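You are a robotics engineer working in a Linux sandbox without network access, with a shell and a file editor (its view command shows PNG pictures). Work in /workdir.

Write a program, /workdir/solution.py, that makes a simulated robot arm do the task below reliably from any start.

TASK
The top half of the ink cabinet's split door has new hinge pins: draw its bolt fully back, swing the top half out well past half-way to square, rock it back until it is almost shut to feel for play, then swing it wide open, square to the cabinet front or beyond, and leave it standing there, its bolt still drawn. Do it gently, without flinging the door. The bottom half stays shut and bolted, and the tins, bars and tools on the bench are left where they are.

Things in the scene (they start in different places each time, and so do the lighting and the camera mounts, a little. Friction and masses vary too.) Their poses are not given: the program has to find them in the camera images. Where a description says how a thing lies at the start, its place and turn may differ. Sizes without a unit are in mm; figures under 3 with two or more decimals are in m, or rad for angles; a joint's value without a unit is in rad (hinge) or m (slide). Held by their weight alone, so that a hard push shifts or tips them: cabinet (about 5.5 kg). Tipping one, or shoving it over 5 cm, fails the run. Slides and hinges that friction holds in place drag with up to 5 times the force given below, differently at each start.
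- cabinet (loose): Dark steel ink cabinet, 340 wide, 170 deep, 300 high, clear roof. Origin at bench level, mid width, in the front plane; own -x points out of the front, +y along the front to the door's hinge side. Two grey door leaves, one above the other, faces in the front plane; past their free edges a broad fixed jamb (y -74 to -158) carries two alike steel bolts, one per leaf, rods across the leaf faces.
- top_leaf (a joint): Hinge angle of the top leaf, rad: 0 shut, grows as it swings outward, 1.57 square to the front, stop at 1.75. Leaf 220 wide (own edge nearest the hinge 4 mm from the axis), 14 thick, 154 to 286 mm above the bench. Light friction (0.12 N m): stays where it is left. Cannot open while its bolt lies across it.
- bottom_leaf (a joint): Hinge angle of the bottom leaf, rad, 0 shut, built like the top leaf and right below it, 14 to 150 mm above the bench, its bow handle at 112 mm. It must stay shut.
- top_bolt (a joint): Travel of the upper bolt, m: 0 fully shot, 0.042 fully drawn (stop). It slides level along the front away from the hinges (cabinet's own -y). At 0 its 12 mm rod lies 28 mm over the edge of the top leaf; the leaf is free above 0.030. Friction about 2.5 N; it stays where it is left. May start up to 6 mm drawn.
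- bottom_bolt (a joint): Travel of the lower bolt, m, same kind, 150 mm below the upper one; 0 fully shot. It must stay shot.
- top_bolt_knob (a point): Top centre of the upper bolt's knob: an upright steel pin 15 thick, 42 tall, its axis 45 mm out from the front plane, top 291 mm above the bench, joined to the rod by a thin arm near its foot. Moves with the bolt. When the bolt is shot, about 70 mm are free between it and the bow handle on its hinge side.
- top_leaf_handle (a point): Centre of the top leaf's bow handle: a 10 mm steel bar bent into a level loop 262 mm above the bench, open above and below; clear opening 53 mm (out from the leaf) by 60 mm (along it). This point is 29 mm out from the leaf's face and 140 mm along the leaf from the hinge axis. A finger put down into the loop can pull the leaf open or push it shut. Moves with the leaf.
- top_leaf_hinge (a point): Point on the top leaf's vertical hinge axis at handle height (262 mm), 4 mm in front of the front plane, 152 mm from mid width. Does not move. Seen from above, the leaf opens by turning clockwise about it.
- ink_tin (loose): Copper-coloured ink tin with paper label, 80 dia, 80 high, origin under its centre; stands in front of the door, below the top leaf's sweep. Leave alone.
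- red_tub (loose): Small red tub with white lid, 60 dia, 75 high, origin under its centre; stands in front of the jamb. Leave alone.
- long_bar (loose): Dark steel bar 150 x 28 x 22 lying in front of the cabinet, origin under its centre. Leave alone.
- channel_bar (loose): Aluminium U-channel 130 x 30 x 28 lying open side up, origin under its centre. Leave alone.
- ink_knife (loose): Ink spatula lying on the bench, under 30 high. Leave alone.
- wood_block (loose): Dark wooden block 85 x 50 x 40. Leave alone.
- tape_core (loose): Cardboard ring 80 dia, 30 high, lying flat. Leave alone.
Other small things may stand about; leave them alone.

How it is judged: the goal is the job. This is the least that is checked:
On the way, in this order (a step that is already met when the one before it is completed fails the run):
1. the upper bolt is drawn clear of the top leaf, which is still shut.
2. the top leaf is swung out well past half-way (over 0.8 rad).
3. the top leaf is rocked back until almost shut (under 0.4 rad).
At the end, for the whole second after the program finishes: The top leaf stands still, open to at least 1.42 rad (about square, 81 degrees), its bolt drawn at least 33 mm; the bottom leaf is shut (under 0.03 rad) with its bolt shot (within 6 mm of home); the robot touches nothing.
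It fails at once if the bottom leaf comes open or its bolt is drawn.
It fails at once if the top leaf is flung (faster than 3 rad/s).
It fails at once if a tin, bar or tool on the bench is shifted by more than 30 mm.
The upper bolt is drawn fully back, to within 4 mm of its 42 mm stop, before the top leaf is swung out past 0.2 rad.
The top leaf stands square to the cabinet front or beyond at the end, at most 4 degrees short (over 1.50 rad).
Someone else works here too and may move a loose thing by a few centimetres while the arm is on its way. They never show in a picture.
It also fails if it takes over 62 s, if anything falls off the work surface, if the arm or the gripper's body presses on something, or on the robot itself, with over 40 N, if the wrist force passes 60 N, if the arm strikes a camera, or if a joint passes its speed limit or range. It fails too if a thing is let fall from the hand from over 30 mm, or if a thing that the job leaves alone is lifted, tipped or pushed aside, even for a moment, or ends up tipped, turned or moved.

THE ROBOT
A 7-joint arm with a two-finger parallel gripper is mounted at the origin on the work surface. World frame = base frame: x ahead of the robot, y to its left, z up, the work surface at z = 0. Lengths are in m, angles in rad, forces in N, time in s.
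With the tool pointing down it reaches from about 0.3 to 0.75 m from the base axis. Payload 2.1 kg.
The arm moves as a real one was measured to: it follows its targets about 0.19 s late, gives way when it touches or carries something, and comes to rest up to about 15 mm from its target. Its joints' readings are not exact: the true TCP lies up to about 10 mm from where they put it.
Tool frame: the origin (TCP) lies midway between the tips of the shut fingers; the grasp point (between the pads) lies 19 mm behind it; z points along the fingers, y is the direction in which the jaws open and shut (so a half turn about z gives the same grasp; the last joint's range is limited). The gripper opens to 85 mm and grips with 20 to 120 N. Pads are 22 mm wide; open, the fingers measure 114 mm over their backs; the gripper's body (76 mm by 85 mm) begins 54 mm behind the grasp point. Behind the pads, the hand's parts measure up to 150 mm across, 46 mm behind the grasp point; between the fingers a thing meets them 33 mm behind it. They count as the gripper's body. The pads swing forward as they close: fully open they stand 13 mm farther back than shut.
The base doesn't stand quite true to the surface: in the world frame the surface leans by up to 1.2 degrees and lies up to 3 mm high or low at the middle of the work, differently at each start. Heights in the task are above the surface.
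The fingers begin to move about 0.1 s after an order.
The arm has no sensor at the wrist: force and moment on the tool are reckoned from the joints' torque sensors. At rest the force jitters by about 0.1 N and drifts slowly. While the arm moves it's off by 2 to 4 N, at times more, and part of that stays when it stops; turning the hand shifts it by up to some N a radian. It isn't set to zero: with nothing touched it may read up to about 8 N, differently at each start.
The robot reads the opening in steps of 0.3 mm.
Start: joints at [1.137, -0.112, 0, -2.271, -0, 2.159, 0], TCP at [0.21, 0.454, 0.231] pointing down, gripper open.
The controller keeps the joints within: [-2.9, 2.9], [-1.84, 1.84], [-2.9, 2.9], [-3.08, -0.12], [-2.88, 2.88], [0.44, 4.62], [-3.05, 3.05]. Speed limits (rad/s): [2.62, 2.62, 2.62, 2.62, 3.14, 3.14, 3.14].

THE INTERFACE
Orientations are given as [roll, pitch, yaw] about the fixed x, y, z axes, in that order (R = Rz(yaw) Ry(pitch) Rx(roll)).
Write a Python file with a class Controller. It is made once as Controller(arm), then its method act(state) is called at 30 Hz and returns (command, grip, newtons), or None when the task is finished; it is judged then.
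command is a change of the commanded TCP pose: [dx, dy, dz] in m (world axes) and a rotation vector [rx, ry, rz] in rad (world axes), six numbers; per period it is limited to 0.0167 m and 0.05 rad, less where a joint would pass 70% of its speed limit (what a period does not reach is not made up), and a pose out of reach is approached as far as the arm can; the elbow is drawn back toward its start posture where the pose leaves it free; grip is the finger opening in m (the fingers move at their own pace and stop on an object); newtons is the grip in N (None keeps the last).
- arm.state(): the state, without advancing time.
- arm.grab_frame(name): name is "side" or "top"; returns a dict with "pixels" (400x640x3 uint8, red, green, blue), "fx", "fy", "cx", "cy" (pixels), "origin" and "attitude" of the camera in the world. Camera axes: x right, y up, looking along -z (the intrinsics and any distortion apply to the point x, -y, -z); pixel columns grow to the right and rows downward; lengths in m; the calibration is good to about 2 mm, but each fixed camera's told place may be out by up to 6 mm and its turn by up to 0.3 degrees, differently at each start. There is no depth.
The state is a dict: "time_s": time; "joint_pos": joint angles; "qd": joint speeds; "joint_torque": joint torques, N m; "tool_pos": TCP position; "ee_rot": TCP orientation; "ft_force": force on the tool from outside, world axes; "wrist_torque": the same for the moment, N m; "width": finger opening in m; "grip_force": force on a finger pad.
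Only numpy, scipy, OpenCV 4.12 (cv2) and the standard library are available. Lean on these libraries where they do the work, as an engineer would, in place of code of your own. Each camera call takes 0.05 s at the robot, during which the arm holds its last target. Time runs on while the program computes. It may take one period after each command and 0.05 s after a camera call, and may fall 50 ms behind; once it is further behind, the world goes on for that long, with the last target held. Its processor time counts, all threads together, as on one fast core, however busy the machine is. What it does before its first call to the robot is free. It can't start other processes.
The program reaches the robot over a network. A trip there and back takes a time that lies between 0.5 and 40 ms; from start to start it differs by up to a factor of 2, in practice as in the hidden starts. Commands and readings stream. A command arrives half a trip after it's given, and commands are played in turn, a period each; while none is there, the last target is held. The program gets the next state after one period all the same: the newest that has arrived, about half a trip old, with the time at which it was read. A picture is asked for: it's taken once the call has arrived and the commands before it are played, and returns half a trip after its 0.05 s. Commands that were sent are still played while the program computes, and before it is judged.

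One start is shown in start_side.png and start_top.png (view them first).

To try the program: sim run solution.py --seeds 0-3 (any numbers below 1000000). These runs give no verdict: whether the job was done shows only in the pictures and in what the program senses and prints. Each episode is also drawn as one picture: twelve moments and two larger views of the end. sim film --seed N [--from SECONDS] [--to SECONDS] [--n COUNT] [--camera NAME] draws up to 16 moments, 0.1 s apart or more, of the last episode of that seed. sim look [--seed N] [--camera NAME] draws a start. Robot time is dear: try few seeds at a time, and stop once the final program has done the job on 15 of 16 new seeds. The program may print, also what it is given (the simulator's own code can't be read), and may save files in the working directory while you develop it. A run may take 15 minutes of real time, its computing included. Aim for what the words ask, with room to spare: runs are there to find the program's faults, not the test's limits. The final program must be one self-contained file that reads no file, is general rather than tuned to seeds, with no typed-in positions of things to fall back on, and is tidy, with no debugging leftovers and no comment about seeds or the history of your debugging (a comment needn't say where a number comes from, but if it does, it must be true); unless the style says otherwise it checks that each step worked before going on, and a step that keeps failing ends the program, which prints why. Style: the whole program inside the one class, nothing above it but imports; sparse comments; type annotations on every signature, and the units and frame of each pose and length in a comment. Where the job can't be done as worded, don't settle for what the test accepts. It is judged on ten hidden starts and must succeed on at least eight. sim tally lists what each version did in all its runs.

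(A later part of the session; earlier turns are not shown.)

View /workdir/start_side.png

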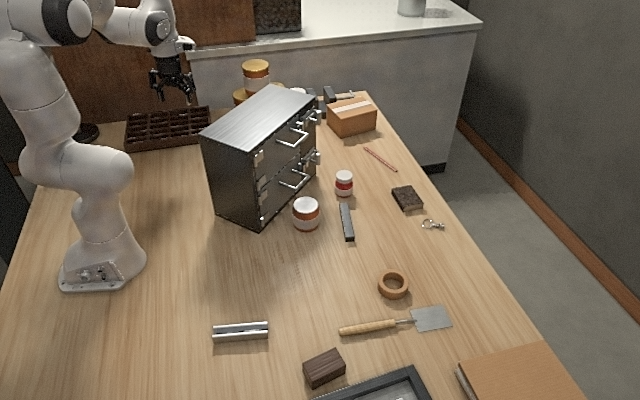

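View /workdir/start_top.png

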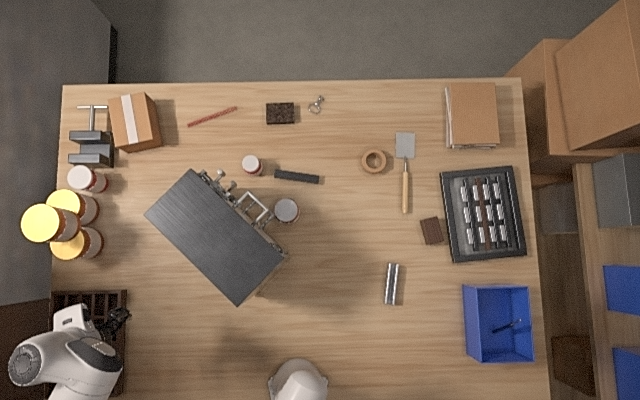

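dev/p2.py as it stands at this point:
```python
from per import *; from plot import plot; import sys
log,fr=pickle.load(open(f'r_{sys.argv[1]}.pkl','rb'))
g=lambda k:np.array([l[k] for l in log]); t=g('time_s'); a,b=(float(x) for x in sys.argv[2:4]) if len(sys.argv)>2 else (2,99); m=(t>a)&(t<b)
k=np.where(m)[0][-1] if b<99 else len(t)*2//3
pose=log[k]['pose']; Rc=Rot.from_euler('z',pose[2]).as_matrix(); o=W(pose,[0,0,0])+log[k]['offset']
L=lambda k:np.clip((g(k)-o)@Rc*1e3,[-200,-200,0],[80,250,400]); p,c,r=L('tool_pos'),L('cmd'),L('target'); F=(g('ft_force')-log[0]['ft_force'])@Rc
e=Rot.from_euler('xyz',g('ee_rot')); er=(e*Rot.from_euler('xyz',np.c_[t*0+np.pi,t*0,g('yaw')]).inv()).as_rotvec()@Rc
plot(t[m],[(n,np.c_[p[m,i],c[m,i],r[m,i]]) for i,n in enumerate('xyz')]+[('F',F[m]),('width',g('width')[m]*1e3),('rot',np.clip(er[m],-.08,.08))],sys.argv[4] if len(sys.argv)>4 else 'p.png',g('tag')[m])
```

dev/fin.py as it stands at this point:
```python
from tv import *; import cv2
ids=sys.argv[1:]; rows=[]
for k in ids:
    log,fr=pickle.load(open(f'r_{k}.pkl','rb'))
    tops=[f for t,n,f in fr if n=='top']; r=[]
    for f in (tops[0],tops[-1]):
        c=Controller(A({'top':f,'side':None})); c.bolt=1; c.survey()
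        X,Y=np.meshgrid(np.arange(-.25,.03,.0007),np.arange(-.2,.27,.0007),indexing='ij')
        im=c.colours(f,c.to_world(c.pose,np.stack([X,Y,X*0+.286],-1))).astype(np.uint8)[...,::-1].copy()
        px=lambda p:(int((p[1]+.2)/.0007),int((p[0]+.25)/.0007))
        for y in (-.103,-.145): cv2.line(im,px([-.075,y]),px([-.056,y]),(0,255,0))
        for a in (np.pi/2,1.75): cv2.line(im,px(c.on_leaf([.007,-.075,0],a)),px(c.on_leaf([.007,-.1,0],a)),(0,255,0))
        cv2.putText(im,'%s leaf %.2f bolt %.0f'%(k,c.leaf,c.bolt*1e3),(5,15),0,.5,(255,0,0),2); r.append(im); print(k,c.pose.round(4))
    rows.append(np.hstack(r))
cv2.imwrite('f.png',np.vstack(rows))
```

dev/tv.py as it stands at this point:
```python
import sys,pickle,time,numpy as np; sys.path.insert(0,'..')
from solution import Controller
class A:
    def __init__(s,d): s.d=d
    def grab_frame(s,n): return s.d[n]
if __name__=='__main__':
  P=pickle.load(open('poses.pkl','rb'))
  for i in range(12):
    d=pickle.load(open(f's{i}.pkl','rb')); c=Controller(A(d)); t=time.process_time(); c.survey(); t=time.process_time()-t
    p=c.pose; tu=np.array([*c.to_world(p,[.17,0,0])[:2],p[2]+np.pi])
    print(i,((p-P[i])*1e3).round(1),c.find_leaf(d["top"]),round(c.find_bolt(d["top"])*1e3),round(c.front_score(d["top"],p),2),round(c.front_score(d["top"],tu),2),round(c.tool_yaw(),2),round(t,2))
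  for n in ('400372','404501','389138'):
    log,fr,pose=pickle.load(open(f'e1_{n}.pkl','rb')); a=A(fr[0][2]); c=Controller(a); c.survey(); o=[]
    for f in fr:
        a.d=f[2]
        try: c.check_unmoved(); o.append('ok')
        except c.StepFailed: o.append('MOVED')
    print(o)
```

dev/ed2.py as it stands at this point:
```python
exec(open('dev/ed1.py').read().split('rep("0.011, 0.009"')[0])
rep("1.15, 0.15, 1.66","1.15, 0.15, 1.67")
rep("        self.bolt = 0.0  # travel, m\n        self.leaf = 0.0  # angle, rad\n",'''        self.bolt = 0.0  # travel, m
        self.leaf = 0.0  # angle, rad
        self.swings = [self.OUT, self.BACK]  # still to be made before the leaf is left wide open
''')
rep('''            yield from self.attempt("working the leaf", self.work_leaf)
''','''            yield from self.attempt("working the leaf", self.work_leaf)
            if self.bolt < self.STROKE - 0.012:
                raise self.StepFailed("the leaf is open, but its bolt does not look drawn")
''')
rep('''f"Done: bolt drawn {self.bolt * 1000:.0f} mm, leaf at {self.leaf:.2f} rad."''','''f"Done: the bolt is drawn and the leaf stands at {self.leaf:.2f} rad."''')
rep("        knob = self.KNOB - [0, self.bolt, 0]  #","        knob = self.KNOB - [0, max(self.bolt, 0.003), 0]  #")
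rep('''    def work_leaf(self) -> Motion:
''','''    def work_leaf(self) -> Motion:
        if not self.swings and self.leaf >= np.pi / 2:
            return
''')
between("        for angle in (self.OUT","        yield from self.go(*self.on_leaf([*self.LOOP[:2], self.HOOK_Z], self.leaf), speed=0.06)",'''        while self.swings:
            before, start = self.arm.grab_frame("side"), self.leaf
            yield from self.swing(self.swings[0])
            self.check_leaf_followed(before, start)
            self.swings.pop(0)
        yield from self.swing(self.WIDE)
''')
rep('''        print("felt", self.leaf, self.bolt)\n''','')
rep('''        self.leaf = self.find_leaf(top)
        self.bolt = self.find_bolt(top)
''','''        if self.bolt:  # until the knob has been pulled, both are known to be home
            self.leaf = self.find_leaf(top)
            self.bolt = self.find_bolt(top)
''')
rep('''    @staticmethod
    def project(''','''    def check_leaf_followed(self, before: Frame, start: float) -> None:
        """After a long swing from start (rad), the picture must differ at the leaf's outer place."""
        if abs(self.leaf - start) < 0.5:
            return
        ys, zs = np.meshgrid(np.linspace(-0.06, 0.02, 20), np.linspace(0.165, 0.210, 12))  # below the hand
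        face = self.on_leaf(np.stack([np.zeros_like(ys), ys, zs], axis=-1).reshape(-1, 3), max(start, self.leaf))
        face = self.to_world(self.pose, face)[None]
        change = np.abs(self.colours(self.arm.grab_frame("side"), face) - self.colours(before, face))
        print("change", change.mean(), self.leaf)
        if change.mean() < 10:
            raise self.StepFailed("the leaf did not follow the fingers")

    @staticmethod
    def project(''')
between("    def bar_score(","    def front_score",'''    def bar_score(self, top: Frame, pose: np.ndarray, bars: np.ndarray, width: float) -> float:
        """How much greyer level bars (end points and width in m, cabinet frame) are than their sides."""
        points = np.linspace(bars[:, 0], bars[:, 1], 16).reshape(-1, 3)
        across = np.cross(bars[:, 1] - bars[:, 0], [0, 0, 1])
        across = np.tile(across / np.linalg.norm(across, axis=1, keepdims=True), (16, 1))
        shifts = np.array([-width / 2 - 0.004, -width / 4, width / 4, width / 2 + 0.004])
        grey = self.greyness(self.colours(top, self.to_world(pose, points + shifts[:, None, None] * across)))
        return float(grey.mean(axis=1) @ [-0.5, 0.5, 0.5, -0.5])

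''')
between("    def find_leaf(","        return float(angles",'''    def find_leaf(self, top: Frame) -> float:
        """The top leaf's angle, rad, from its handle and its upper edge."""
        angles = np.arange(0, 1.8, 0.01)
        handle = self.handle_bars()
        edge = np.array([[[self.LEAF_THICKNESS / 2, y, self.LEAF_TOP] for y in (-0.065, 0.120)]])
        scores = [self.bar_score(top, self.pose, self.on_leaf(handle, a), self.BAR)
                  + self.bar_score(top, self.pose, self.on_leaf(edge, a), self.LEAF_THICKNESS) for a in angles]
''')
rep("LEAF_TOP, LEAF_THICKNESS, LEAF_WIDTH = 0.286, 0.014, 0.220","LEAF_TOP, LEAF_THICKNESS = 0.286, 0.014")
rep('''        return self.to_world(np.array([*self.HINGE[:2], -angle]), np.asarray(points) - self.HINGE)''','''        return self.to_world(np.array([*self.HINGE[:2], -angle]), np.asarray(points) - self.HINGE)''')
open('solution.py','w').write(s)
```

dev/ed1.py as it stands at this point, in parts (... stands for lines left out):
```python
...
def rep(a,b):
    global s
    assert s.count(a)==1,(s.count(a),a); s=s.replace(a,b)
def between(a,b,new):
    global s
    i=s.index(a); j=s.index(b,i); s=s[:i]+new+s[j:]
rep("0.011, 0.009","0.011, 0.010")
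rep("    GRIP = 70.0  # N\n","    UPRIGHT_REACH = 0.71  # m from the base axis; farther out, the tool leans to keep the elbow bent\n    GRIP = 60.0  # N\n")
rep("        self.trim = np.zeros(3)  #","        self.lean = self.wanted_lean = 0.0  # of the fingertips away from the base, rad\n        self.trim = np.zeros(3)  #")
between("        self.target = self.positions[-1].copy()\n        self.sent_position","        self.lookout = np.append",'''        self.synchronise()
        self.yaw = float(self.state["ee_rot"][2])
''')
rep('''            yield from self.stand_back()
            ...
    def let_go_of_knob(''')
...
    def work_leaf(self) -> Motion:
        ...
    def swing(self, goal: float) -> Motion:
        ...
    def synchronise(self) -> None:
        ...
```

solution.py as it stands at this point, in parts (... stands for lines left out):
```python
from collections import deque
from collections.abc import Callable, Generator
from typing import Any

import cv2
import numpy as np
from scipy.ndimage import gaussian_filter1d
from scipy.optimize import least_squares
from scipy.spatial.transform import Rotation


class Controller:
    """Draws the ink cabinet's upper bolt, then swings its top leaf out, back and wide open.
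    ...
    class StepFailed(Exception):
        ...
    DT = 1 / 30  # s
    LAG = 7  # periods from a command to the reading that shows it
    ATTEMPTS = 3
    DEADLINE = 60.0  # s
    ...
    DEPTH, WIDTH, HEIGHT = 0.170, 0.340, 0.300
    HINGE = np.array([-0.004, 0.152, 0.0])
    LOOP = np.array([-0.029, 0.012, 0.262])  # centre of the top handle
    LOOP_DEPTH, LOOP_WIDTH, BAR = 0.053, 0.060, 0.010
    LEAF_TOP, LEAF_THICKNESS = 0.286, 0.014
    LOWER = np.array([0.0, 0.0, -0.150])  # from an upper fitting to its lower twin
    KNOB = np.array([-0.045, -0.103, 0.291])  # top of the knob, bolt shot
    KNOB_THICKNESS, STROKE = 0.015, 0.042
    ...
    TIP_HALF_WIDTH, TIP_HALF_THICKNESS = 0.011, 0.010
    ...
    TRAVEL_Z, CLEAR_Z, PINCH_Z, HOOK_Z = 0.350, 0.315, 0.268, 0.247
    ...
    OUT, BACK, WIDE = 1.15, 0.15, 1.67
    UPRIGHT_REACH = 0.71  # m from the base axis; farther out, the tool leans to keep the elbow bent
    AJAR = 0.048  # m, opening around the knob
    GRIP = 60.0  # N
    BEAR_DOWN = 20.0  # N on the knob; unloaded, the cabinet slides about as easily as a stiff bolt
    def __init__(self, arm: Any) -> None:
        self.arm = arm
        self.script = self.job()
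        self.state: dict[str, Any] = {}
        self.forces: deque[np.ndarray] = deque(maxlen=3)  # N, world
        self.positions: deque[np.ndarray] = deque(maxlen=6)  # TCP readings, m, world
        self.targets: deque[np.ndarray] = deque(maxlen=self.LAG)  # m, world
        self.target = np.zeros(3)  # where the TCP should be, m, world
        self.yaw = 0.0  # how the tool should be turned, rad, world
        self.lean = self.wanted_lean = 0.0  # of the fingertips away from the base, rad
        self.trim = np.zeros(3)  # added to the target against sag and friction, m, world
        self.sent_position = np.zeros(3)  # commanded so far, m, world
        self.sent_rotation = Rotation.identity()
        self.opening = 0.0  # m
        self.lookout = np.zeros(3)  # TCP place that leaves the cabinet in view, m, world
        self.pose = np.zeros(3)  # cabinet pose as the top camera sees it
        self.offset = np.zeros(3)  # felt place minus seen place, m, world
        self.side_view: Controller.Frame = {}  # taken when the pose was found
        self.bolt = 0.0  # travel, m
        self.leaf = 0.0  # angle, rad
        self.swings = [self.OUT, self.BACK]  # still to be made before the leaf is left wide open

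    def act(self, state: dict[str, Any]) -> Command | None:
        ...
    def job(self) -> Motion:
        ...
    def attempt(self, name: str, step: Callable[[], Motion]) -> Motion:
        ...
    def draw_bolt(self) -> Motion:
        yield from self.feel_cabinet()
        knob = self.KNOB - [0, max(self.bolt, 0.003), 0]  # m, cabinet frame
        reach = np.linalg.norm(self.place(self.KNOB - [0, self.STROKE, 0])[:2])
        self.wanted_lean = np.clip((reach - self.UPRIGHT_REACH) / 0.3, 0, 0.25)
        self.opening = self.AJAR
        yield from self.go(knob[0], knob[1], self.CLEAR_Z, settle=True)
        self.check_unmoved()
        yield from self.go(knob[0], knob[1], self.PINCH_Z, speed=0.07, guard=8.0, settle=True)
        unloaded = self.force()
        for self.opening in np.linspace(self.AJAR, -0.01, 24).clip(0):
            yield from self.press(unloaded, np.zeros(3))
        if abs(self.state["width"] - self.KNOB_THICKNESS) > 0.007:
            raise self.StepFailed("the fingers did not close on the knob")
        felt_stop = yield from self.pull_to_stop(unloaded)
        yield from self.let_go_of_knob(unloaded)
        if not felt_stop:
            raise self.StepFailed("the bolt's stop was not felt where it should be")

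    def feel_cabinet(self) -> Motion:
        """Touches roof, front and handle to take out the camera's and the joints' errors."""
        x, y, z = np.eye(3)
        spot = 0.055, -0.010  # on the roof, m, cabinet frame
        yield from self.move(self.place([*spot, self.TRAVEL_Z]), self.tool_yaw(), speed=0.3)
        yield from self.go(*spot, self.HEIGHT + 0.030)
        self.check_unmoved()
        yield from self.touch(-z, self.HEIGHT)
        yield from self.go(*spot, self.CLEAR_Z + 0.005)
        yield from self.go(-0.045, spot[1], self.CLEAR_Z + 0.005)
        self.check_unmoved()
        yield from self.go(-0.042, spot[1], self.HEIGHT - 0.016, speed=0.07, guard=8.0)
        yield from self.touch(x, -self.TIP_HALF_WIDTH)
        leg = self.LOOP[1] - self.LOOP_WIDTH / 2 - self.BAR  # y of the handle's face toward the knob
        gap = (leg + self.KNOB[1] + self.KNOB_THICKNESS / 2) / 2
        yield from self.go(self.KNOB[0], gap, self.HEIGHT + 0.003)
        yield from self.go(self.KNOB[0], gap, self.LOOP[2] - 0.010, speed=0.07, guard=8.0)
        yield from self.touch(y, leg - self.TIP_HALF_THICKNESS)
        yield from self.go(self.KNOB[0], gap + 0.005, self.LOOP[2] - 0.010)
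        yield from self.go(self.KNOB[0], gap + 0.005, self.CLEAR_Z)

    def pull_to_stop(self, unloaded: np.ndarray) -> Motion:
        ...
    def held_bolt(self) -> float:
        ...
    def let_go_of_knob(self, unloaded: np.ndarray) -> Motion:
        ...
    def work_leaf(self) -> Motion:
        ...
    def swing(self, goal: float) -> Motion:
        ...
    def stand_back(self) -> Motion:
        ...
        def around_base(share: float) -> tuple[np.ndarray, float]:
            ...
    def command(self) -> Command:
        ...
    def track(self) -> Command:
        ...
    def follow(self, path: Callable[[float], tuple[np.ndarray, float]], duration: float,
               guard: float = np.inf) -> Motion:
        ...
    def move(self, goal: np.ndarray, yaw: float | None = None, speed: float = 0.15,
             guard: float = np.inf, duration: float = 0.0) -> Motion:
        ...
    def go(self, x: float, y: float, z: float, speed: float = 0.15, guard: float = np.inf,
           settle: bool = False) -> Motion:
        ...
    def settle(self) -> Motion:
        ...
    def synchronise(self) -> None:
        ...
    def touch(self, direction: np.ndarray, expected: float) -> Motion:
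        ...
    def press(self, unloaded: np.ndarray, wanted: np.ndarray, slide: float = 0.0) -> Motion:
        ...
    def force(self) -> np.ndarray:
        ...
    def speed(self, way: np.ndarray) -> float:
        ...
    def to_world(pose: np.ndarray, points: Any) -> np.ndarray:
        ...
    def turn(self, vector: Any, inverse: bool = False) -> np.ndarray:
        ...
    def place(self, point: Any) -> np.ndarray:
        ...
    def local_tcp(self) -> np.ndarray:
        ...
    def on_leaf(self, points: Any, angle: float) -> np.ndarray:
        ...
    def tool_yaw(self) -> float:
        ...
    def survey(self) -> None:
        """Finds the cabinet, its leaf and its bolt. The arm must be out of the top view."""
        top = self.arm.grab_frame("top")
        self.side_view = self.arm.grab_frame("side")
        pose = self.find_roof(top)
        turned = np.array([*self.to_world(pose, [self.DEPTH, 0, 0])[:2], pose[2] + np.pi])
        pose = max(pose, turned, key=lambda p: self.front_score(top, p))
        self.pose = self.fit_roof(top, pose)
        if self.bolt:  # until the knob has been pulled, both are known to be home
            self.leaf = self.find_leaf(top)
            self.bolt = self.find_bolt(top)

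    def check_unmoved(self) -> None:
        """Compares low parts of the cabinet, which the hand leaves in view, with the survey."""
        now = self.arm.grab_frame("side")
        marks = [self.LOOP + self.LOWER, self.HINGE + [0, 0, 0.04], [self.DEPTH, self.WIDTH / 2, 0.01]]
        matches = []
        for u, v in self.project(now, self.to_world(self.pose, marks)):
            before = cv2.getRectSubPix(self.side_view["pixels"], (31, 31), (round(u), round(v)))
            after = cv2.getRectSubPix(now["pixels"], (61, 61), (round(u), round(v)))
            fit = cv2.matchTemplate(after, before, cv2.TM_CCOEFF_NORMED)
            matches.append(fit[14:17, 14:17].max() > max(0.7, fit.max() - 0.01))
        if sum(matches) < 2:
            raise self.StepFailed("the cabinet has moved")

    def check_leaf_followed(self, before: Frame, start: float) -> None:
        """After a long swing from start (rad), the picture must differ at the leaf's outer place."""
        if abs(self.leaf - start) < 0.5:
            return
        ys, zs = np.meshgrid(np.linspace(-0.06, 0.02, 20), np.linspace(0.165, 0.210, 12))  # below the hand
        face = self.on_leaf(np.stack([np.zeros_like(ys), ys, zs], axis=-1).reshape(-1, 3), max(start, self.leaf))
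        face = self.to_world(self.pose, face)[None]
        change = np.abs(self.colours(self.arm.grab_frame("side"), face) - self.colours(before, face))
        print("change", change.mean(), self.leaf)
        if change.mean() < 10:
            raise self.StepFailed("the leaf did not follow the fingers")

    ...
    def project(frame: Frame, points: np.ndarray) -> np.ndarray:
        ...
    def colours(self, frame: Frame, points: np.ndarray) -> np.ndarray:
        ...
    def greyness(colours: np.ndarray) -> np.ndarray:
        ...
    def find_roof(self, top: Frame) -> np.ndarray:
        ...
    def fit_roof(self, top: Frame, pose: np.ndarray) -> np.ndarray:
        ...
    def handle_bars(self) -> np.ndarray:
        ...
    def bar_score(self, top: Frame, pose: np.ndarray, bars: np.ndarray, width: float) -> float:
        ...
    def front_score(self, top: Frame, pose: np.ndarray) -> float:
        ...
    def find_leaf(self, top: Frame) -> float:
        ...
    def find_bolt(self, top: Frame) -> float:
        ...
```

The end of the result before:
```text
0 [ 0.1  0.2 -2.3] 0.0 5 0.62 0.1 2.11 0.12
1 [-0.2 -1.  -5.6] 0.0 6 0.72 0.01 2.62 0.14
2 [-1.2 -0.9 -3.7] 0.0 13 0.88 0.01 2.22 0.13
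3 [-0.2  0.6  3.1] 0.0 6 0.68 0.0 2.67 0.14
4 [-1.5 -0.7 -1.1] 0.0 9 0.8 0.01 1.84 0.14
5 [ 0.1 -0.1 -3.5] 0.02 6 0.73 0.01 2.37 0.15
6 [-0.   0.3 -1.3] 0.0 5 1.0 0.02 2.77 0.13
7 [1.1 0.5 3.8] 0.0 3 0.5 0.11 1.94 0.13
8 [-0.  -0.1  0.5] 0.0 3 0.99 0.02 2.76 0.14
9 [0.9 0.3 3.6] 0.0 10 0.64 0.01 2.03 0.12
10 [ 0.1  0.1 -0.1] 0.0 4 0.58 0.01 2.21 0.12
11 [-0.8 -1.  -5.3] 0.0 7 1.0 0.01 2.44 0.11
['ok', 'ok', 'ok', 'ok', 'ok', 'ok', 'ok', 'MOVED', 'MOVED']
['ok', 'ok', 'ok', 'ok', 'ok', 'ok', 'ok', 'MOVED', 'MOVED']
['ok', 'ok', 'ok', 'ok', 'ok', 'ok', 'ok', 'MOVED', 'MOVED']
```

```bash
cd /workdir; cat solution.py dev/tail.txt > dev/logged.py; sim run dev/logged.py --seeds 5-10 | grep -v -e drawn, -e printed
```

```text
seed 5: ran (45.43 s, 0.28 s of it while the program computed)
  peaks (forces smoothed over 0.04 s; joint_speed as a share of its limit): {'wrist_N': 22.29, 'joint_speed': 0.54}
    change 100.38472 1.1352368447483092
    change 100.25278 0.16574567712327115
    Done: the bolt is drawn and the leaf stands at 1.64 rad.
    id 392854 offset [-5.4 -4.1  7.4]
seed 6: ran (44.91 s, 0.28 s of it while the program computed)
  peaks (forces smoothed over 0.04 s; joint_speed as a share of its limit): {'wrist_N': 22.29, 'joint_speed': 0.5}
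    change 62.019444 1.130626186236682
    change 61.995834 0.16482166572428847
    Done: the bolt is drawn and the leaf stands at 1.65 rad.
    id 438456 offset [-8.3 -3.7  9.5]
seed 7: ran (61.34 s, 0.32 s of it while the program computed)
  peaks (forces smoothed over 0.04 s; joint_speed as a share of its limit): {'wrist_N': 25.43, 'joint_speed': 0.5}
    At 22.9 s, drawing the bolt: the bolt's stop was not felt where it should be.
    At 48.2 s, drawing the bolt: the bolt's stop was not felt where it should be.
    Stopped: out of time.
    id 366881 offset [-5.3 -6.3 11.1]
seed 8: ran (44.32 s, 0.27 s of it while the program computed)
  peaks (forces smoothed over 0.04 s; joint_speed as a share of its limit): {'wrist_N': 21.98, 'joint_speed': 0.51}
    change 49.920834 1.1314945912150436
    change 48.475 0.1662874999919725
    Done: the bolt is drawn and the leaf stands at 1.65 rad.
    id 423610 offset [-3.6 -4.   4.5]
seed 9: ran (61.39 s, 0.34 s of it while the program computed)
  peaks (forces smoothed over 0.04 s; joint_speed as a share of its limit): {'wrist_N': 23.53, 'joint_speed': 0.42}
    At 23.6 s, drawing the bolt: the bolt's stop was not felt where it should be.
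    At 50.4 s, drawing the bolt: the bolt's stop was not felt where it should be.
    Stopped: out of time.
    id 410761 offset [-4.1  2.5  4.3]
seed 10: ran (45.27 s, 0.24 s of it while the program computed)
  peaks (forces smoothed over 0.04 s; joint_speed as a share of its limit): {'wrist_N': 21.46, 'joint_speed': 0.46}
    change 26.209723 1.1303339438042872
    change 24.634722 0.16841878664841828
    Done: the bolt is drawn and the leaf stands at 1.65 rad.
    id 437494 offset [-5.3 -3.   6.9]
6 run
```

```bash
cd /workdir/dev; python3 p2.py 366881 8 24 p0.png; python3 p2.py 410761 8 24; python3 fin.py 366881 410761
```

View /workdir/dev/p0.png

View /workdir/dev/p.png

View /workdir/dev/f.png

```text
366881 [0.5647 0.1493 1.9365]
366881 [0.5815 0.1503 2.0288]
410761 [ 0.5515 -0.1149  2.0285]
410761 [ 0.567  -0.1122  2.107 ]
```

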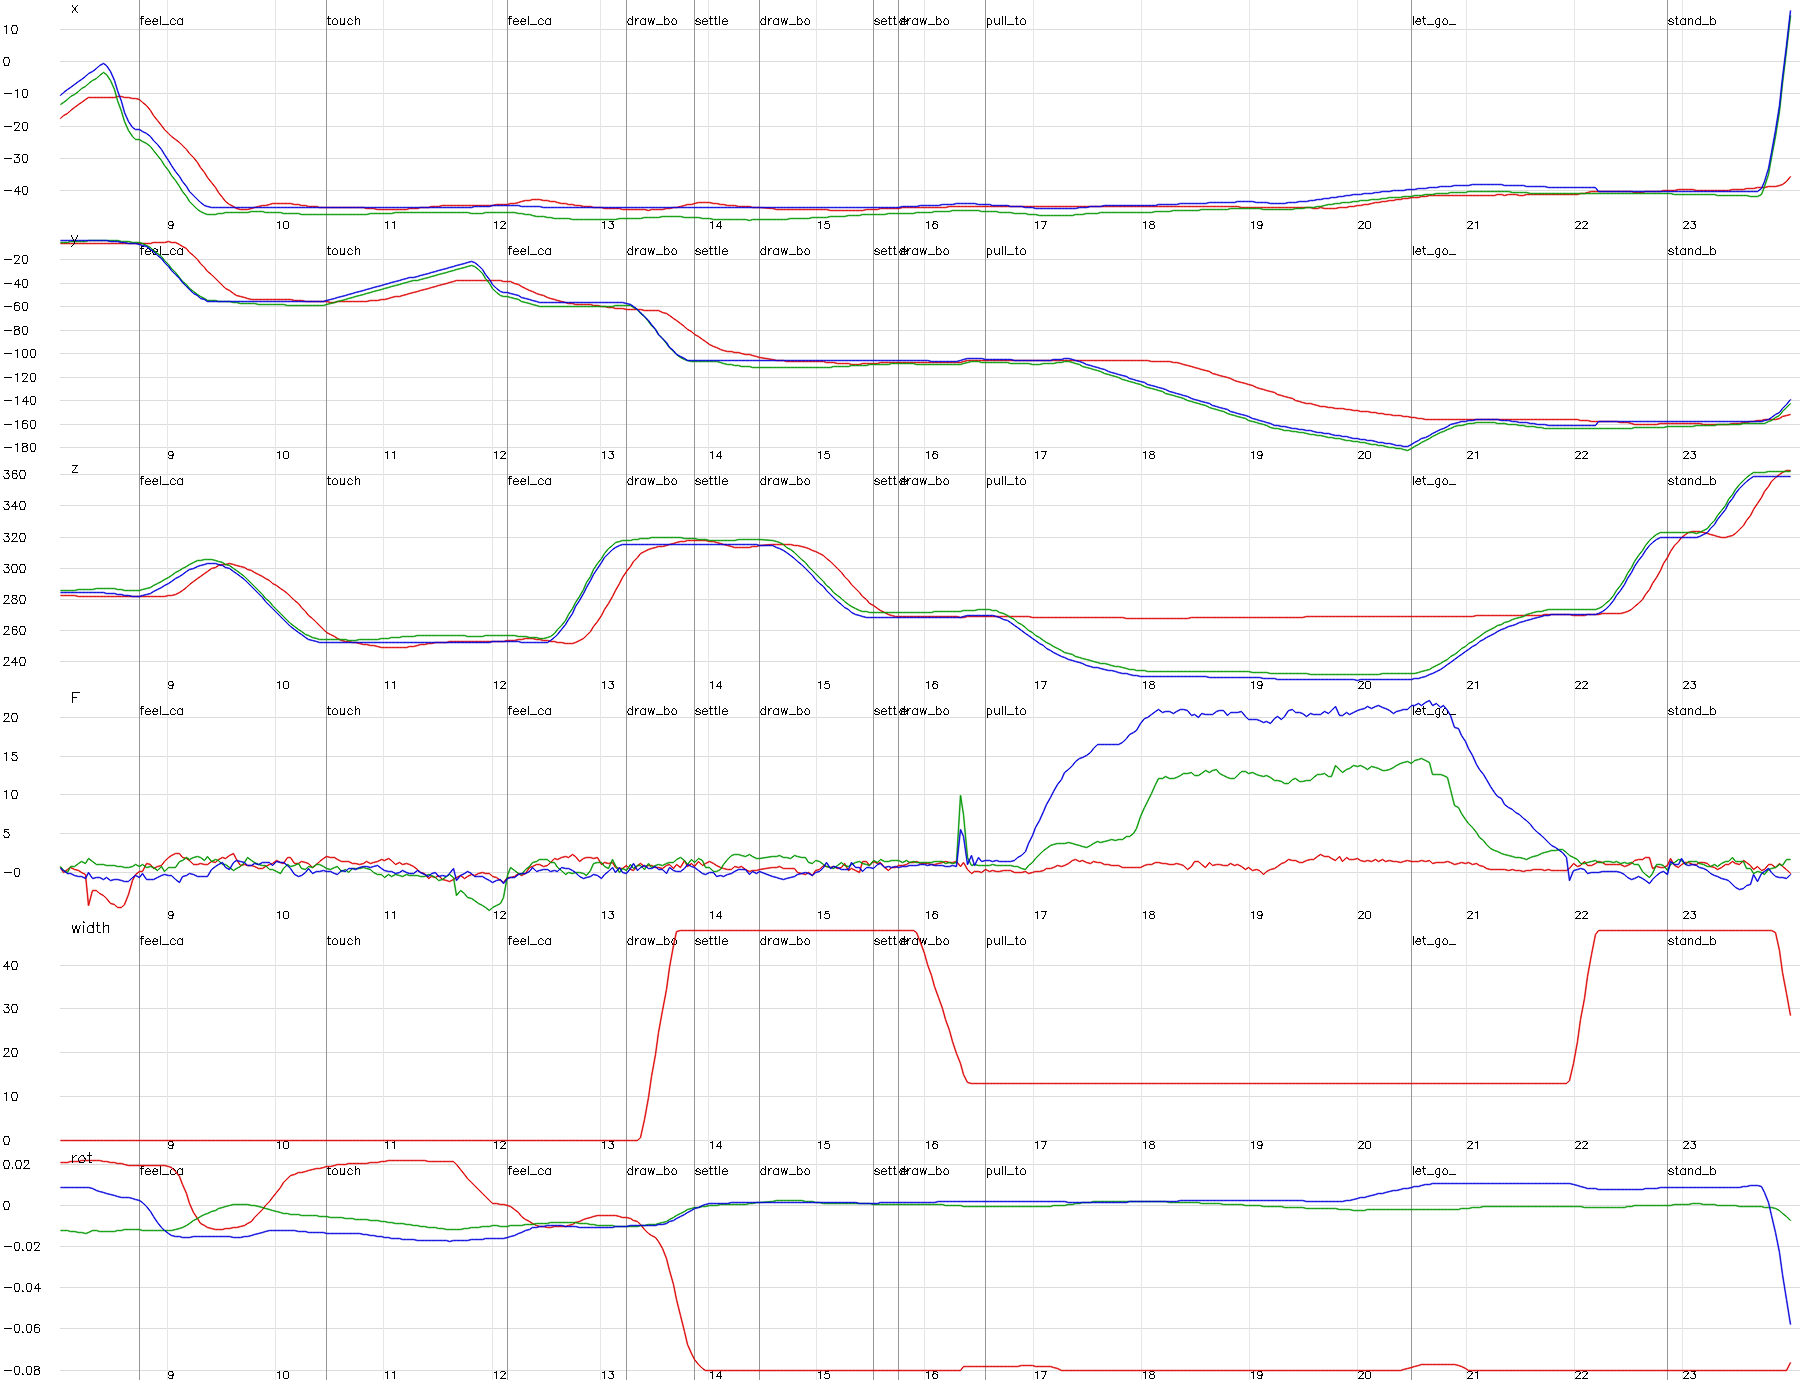

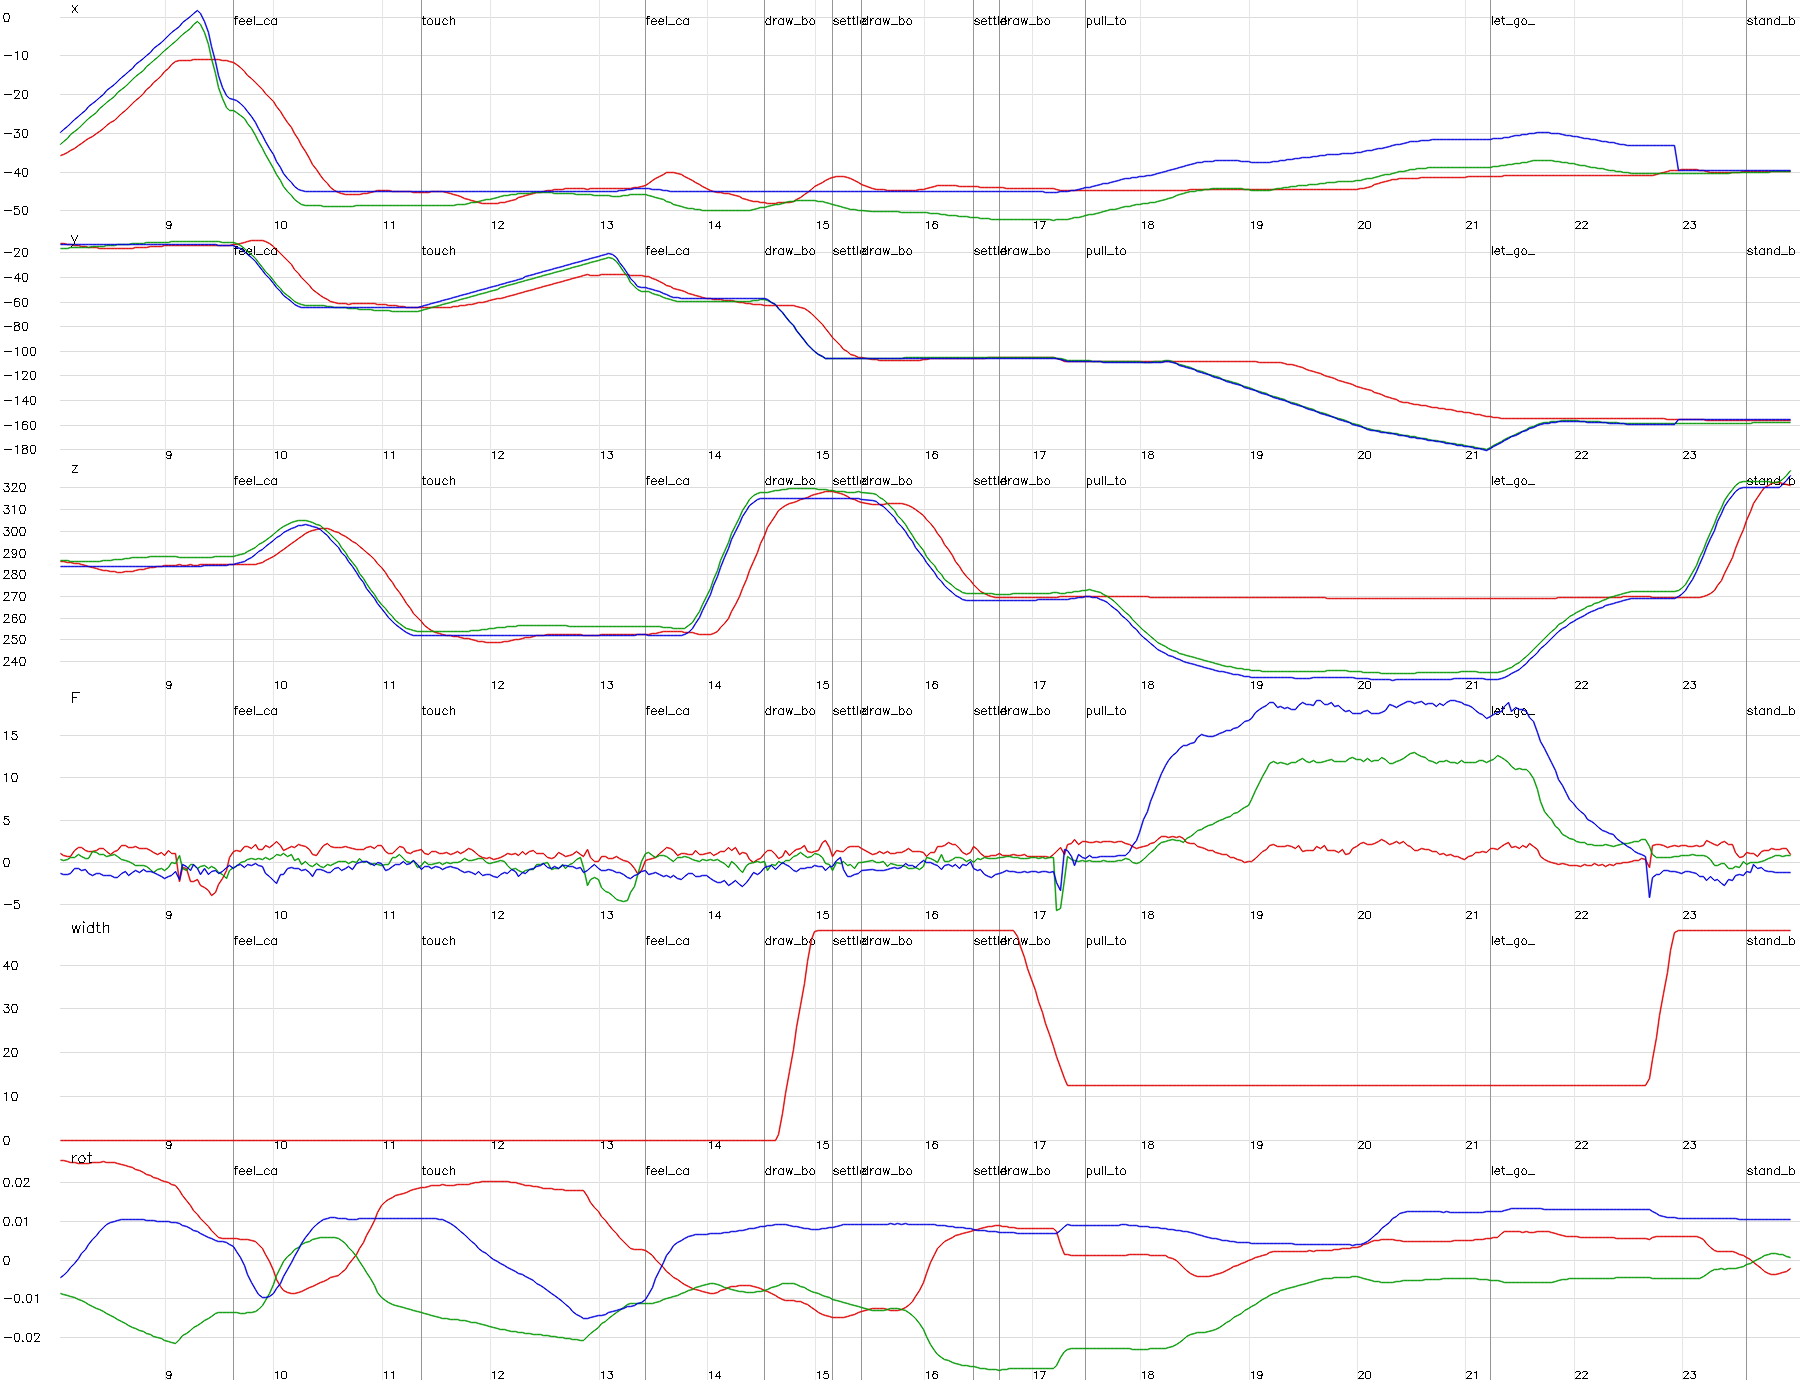

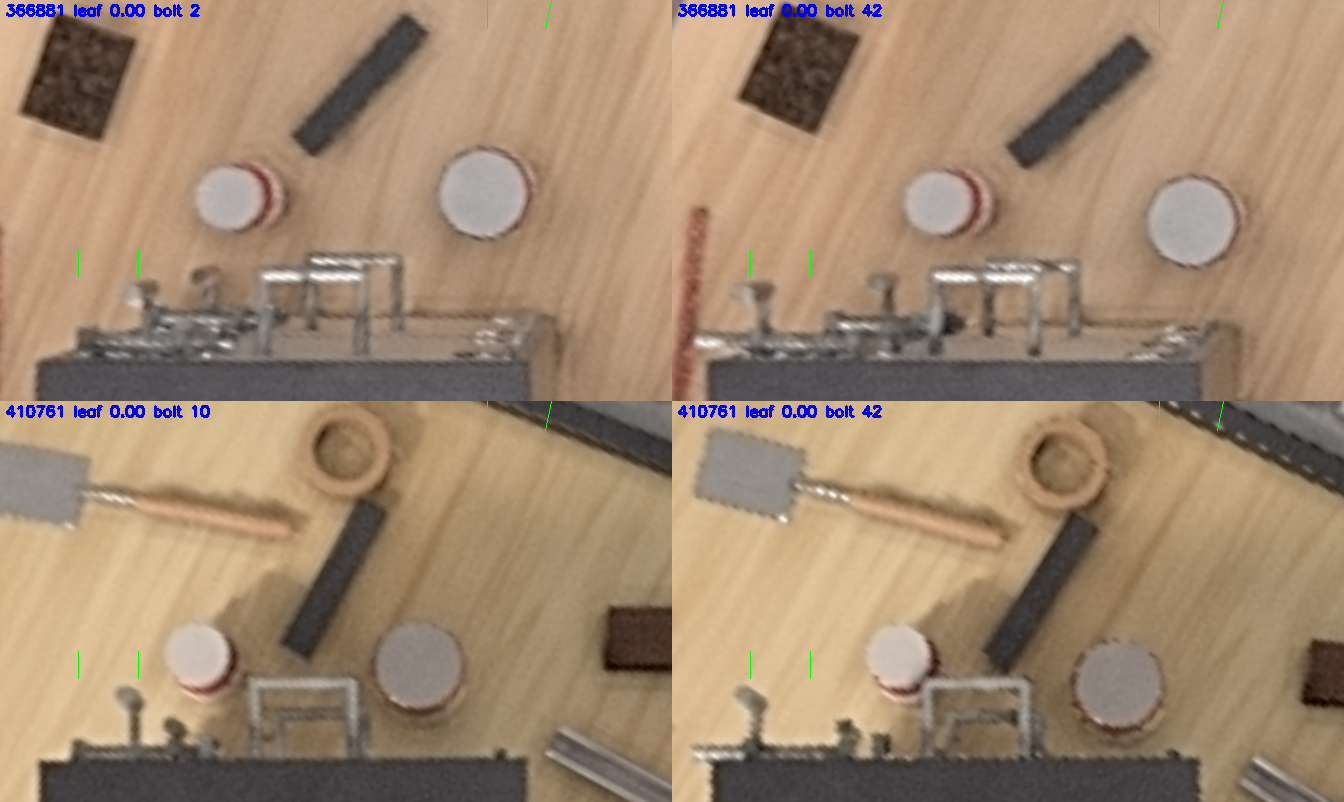

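```bash
cd /workdir/dev; cat > ls.py <<'E'
import numpy as np
from scipy.optimize import minimize
C=np.array([[0,-.17],[0,.17],[.17,.17],[.17,-.17]])
def mu(P,D,O,T,y,Mx=0):
    r=np.array([-.045,y,.28]); F=np.array([-O,-P,-D]); M=np.cross(r,F)+[Mx,0,T]+np.cross([.075,0,.15],[0,0,-54])
    b=np.array([54+D,-M[0],M[1]]); A=np.c_[np.ones(4),C[:,1],C[:,0]].T
    N=np.linalg.pinv(A)@b
    if N.min()<0:
        k=np.arange(4)!=N.argmin(); N=np.zeros(4); N[k]=np.linalg.solve(A[:,k],b)
        if N.min()<0: return np.nan
    X,Y=np.meshgrid(*[np.tan(np.linspace(-1.56,1.56,301))*.2]*2); X=X+.085
    ext=abs(M[2]-(X*F[1]-Y*F[0])); res=sum(n*np.hypot(X-c[0],Y-c[1]) for n,c in zip(N,C))
    return (ext/res).max()
for D in (0,20,30,35):
    for T in (0,-.5):
        print(D,T,[round(float(max(mu(12.5,D,O,T,y) for y in (-.105,-.145))),3) for O in (-2,0,2,4,6,8)])
E
python3 ls.py
```

```text
0 0 [0.31, 0.293, 0.288, 0.289, 0.291, 0.297]
0 -0.5 [0.277, 0.26, 0.254, 0.255, 0.262, 0.276]
20 0 [0.211, 0.204, 0.198, 0.198, 0.201, 0.209]
20 -0.5 [0.186, 0.179, 0.176, 0.18, 0.188, 0.202]
30 0 [0.181, 0.174, 0.17, 0.17, 0.174, 0.182]
30 -0.5 [0.16, 0.154, 0.153, 0.157, 0.165, 0.179]
35 0 [0.168, 0.162, 0.159, 0.159, 0.163, 0.171]
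35 -0.5 [0.15, 0.144, 0.144, 0.148, 0.156, 0.169]
```

```bash
cd /workdir; cat > dev/ed3.py <<'E'
exec(open('dev/ed1.py').read().split('rep("0.011, 0.009"')[0])
between("    def check_unmoved(","    def check_leaf_followed",'''    def track_cabinet(self) -> None:
        """Follows creep of the cabinet by aligning the side view with the survey's; fails on a jump."""
        def patch(corner: list[float], across: list[float], height: float) -> np.ndarray:
            u, v = np.meshgrid(np.linspace(0, 1, round(np.linalg.norm(across) / 0.004)), np.arange(0, height, 0.004))
            return corner + np.outer(u, across) + np.outer(v, [0, 0, 1])

        # Front, lower fittings and hinge-side wall, below the hand: m, cabinet frame.
        half = self.WIDTH / 2
        points = np.concatenate([patch([0, -half, 0.02], [0, self.WIDTH, 0], 0.2),
                                 patch([self.KNOB[0], -0.12, 0.09], [0, 0.18, 0], 0.05),
                                 patch([0, half, -0.005], [self.DEPTH + 0.01, 0, 0], 0.3)])
        now, pose = self.arm.grab_frame("side"), self.pose

        def detail(frame: Controller.Frame, blur: float) -> Callable[[np.ndarray], np.ndarray]:
            light = np.log(frame["pixels"].mean(axis=-1, dtype=np.float32) + 20)
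            band = cv2.GaussianBlur(light, (0, 0), blur) - cv2.GaussianBlur(light, (0, 0), 2.5 * blur)
            return lambda p: map_coordinates(band.T, self.project(frame, self.to_world(p, points)).T, order=1)

        for blur in (2.5, 1.0):
            then, seen = detail(self.side_view, blur)(self.surveyed_pose), detail(now, blur)
            pose = least_squares(lambda p: seen(p) - then, pose, x_scale=[1, 1, 6], loss="soft_l1",
                                 f_scale=0.02, xtol=1e-4, max_nfev=12).x
        self.match = np.corrcoef(seen(pose), then)[0, 1]
        if self.match < 0.7 or np.linalg.norm(pose[:2] - self.pose[:2]) > 0.015:
            raise self.StepFailed("the cabinet has been moved")
        self.pose = pose

''')
s=s.replace("check_unmoved","track_cabinet").replace("import gaussian_filter1d","import gaussian_filter1d, map_coordinates")
rep("        self.pose = self.fit_roof(top, pose)","        self.pose = self.surveyed_pose = self.fit_roof(top, pose)")
rep("        self.pose = np.zeros(3)  # cabinet pose as the top camera sees it\n","        self.pose = self.surveyed_pose = np.zeros(3)  # cabinet pose as seen: now, and at the last survey\n")
open('solution.py','w').write(s)
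E
python3 dev/ed3.py; cd dev; cat > t3.py <<'E'
from tv import *; import glob,cv2
np.set_printoptions(suppress=True,linewidth=150)
for fn in sorted(glob.glob('r_*.pkl')):
    log,fr=pickle.load(open(fn,'rb')); a=A({'top':fr[0][2],'side':fr[1][2]}); c=Controller(a); c.survey(); p0=c.pose.copy()
    tags=[l['tag'] for l in log]; i=tags.index('pull_to'); j=tags.index('let_go_'); u=log[i]['ft_force']; al=c.turn([0,1,0])
    P=np.array([(l['ft_force']-u)@al for l in log[i:j]]); B=np.array([l['bolt'] for l in log[i:j]])
    d=cv2.absdiff(cv2.blur(fr[0][2]['pixels'],(5,5)),cv2.blur([f for t,n,f in fr if n=='top'][-1]['pixels'],(5,5))).max(2)
    cv2.imwrite(fn[:-4]+'_d.png',np.clip(d*3.,0,255))
    print(fn,'drag %.1f end %.1f start %.1f stop %.1f'%(np.median(P[(B>.012)&(B<.034)]),P[-1],B[26]*1e3,B[-1]*1e3))
    for k,(t,n,f) in enumerate(fr[2:]):
        if n=='top':
            c2=Controller(A({'top':f,'side':None})); c2.survey(); print('   top',round(t),(c.turn(c.to_world(c2.pose,c.KNOB)-c.to_world(p0,c.KNOB),True)[:2]*1e3).round(1),round((c2.pose-p0)[2],3)); continue
        if 26<t and fn[2:8] not in('366881','410761') or (2<t<13 and k>0): continue
        a.d['side']=f; t0=time.process_time()
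        try: c.track_cabinet(); r=''
        except c.StepFailed: r='FAIL'
        print('      ',round(t),(c.turn(c.to_world(c.pose,c.KNOB)-c.to_world(p0,c.KNOB),True)[:2]*1e3).round(1),round((c.pose-p0)[2],3),round(c.match,2),r,round(time.process_time()-t0,2))
ims=[cv2.imread(f) for f in sorted(glob.glob('r_*_d.png'))][:9]
cv2.imwrite('d.png',np.vstack([np.hstack(ims[i:i+3]) for i in (0,3,6)]))
E
python3 t3.py
```

View /workdir/dev/d.png

```text
r_366881.pkl drag 11.6 end 13.3 start 2.0 stop 50.0
       3 [ 0.1 -0.1] 0.001 0.99  0.04
       14 [ 0.1 -0.1] 0.001 0.99  0.04
   top 26 [ 2.3 -9.7] 0.046
       26 [  2.1 -10.2] 0.045 0.88  0.06
       28 [  2.2 -10.3] 0.046 0.88  0.05
       32 [  2.1 -10.2] 0.045 0.88  0.05
       40 [  2.4 -10.4] 0.047 0.87  0.05
   top 51 [  3.7 -19.9] 0.092
       51 [  3.7 -21. ] 0.091 0.72  0.05
       54 [  3.7 -21. ] 0.092 0.72  0.05
       57 [  3.6 -21. ] 0.092 0.72  0.05
r_389138.pkl drag 8.0 end 11.2 start 4.4 stop 41.9
       3 [-0.2  0. ] 0.001 0.95  0.04
       15 [-0.  0.] -0.0 0.99  0.04
       24 [-0.1 -0.6] 0.006 0.92  0.03
       26 [-0.  -0.6] 0.004 0.96  0.03
   top 31 [-1.2  0.2] -0.006
   top 58 [-0.5  0. ] -0.0
r_392854.pkl drag 7.8 end 11.0 start 1.6 stop 43.2
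       3 [-0. -0.] -0.0 0.99  0.03
       15 [-0.  -0.1] 0.0 0.99  0.04
       23 [-0. -0.] 0.0 0.97  0.04
       25 [-0.  -0.1] 0.0 0.98  0.04
   top 44 [-0.9  1. ] -0.007
r_399194.pkl drag 8.8 end 11.7 start 1.4 stop 42.2
       4 [ 0. -0.] 0.0 0.99  0.04
       14 [ 0. -0.] 0.0 0.99  0.04
       22 [ 0. -0.] 0.0 0.99  0.04
       24 [-0. -0.] 0.0 0.98  0.03
   top 43 [-0.3  0.3] -0.002
   top 45 [-0.3  0.3] -0.002
r_400372.pkl drag 6.4 end 9.7 start 3.4 stop 42.3
       3 [ 0.1 -0.1] 0.0 0.99  0.03
       14 [ 0.  -0.1] 0.0 0.98  0.03
       22 [ 0.1 -0.1] 0.001 0.98  0.04
       24 [-0. -0.] 0.0 0.98  0.03
   top 43 [ 0.3 -0.5] 0.004
r_404501.pkl drag 15.6 end 18.5 start 1.9 stop 44.1
       3 [-0. -0.] -0.0 0.99  0.03
       15 [ 0.1 -0.1] 0.0 0.99  0.03
       23 [-0.1 -0. ] -0.001 0.97  0.04
       25 [ 0.1 -0.2] 0.0 0.95  0.04
   top 43 [-0.1  0.1] -0.0
r_410761.pkl drag 11.9 end 11.7 start 5.1 stop 49.6
       4 [-0.2  0.2] 0.0 0.97  0.04
       15 [-0.3  0.2] -0.0 0.97  0.04
   top 27 [ 1.7 -8.5] 0.038
       27 [ 1.4 -9.3] 0.037 0.83  0.05
       30 [ 1.4 -9.3] 0.037 0.83  0.04
       33 [ 1.4 -9.3] 0.038 0.83  0.04
       42 [ 1.4 -9.3] 0.038 0.83  0.04
   top 54 [  3.1 -18.4] 0.079
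       54 [ 1.4 -9.3] 0.038 0.64 FAIL 0.05
       57 [ 1.4 -9.3] 0.038 0.64 FAIL 0.05
r_423610.pkl drag 3.3 end 6.6 start 1.7 stop 43.0
       4 [-0.4  0.7] -0.001 0.94  0.05
       15 [-0.1 -0. ] -0.0 0.99  0.04
       23 [-0.4  0.8] -0.001 0.93  0.04
       25 [-0.1  0.1] -0.001 0.97  0.04
   top 43 [ 0.2 -0. ] 0.0
r_437494.pkl drag 2.1 end 5.1 start 2.3 stop 43.1
       4 [ 0. -0.] 0.0 0.99  0.04
       15 [ 0. -0.] 0.0 0.99  0.04
       22 [ 0.1 -0. ] 0.0 0.98  0.04
       24 [-0. -0.] 0.0 0.97  0.04
       26 [-0. -0.] 0.0 0.95  0.04
   top 44 [-0.1 -0.1] 0.0
r_438456.pkl drag 2.1 end 5.7 start 1.9 stop 43.3
       4 [-0. -0.] 0.0 0.99  0.04
       15 [-0.   0.1] -0.0 0.98  0.05
       23 [-0.   0.1] -0.0 0.98  0.05
       25 [ 0.1 -0.1] 0.0 0.98  0.05
   top 43 [-0.1 -0.4] 0.001
[ WARN:0@0.517] global loadsave.cpp:1063 imwrite_ Unsupported depth image for selected encoder is fallbacked to CV_8U.
```

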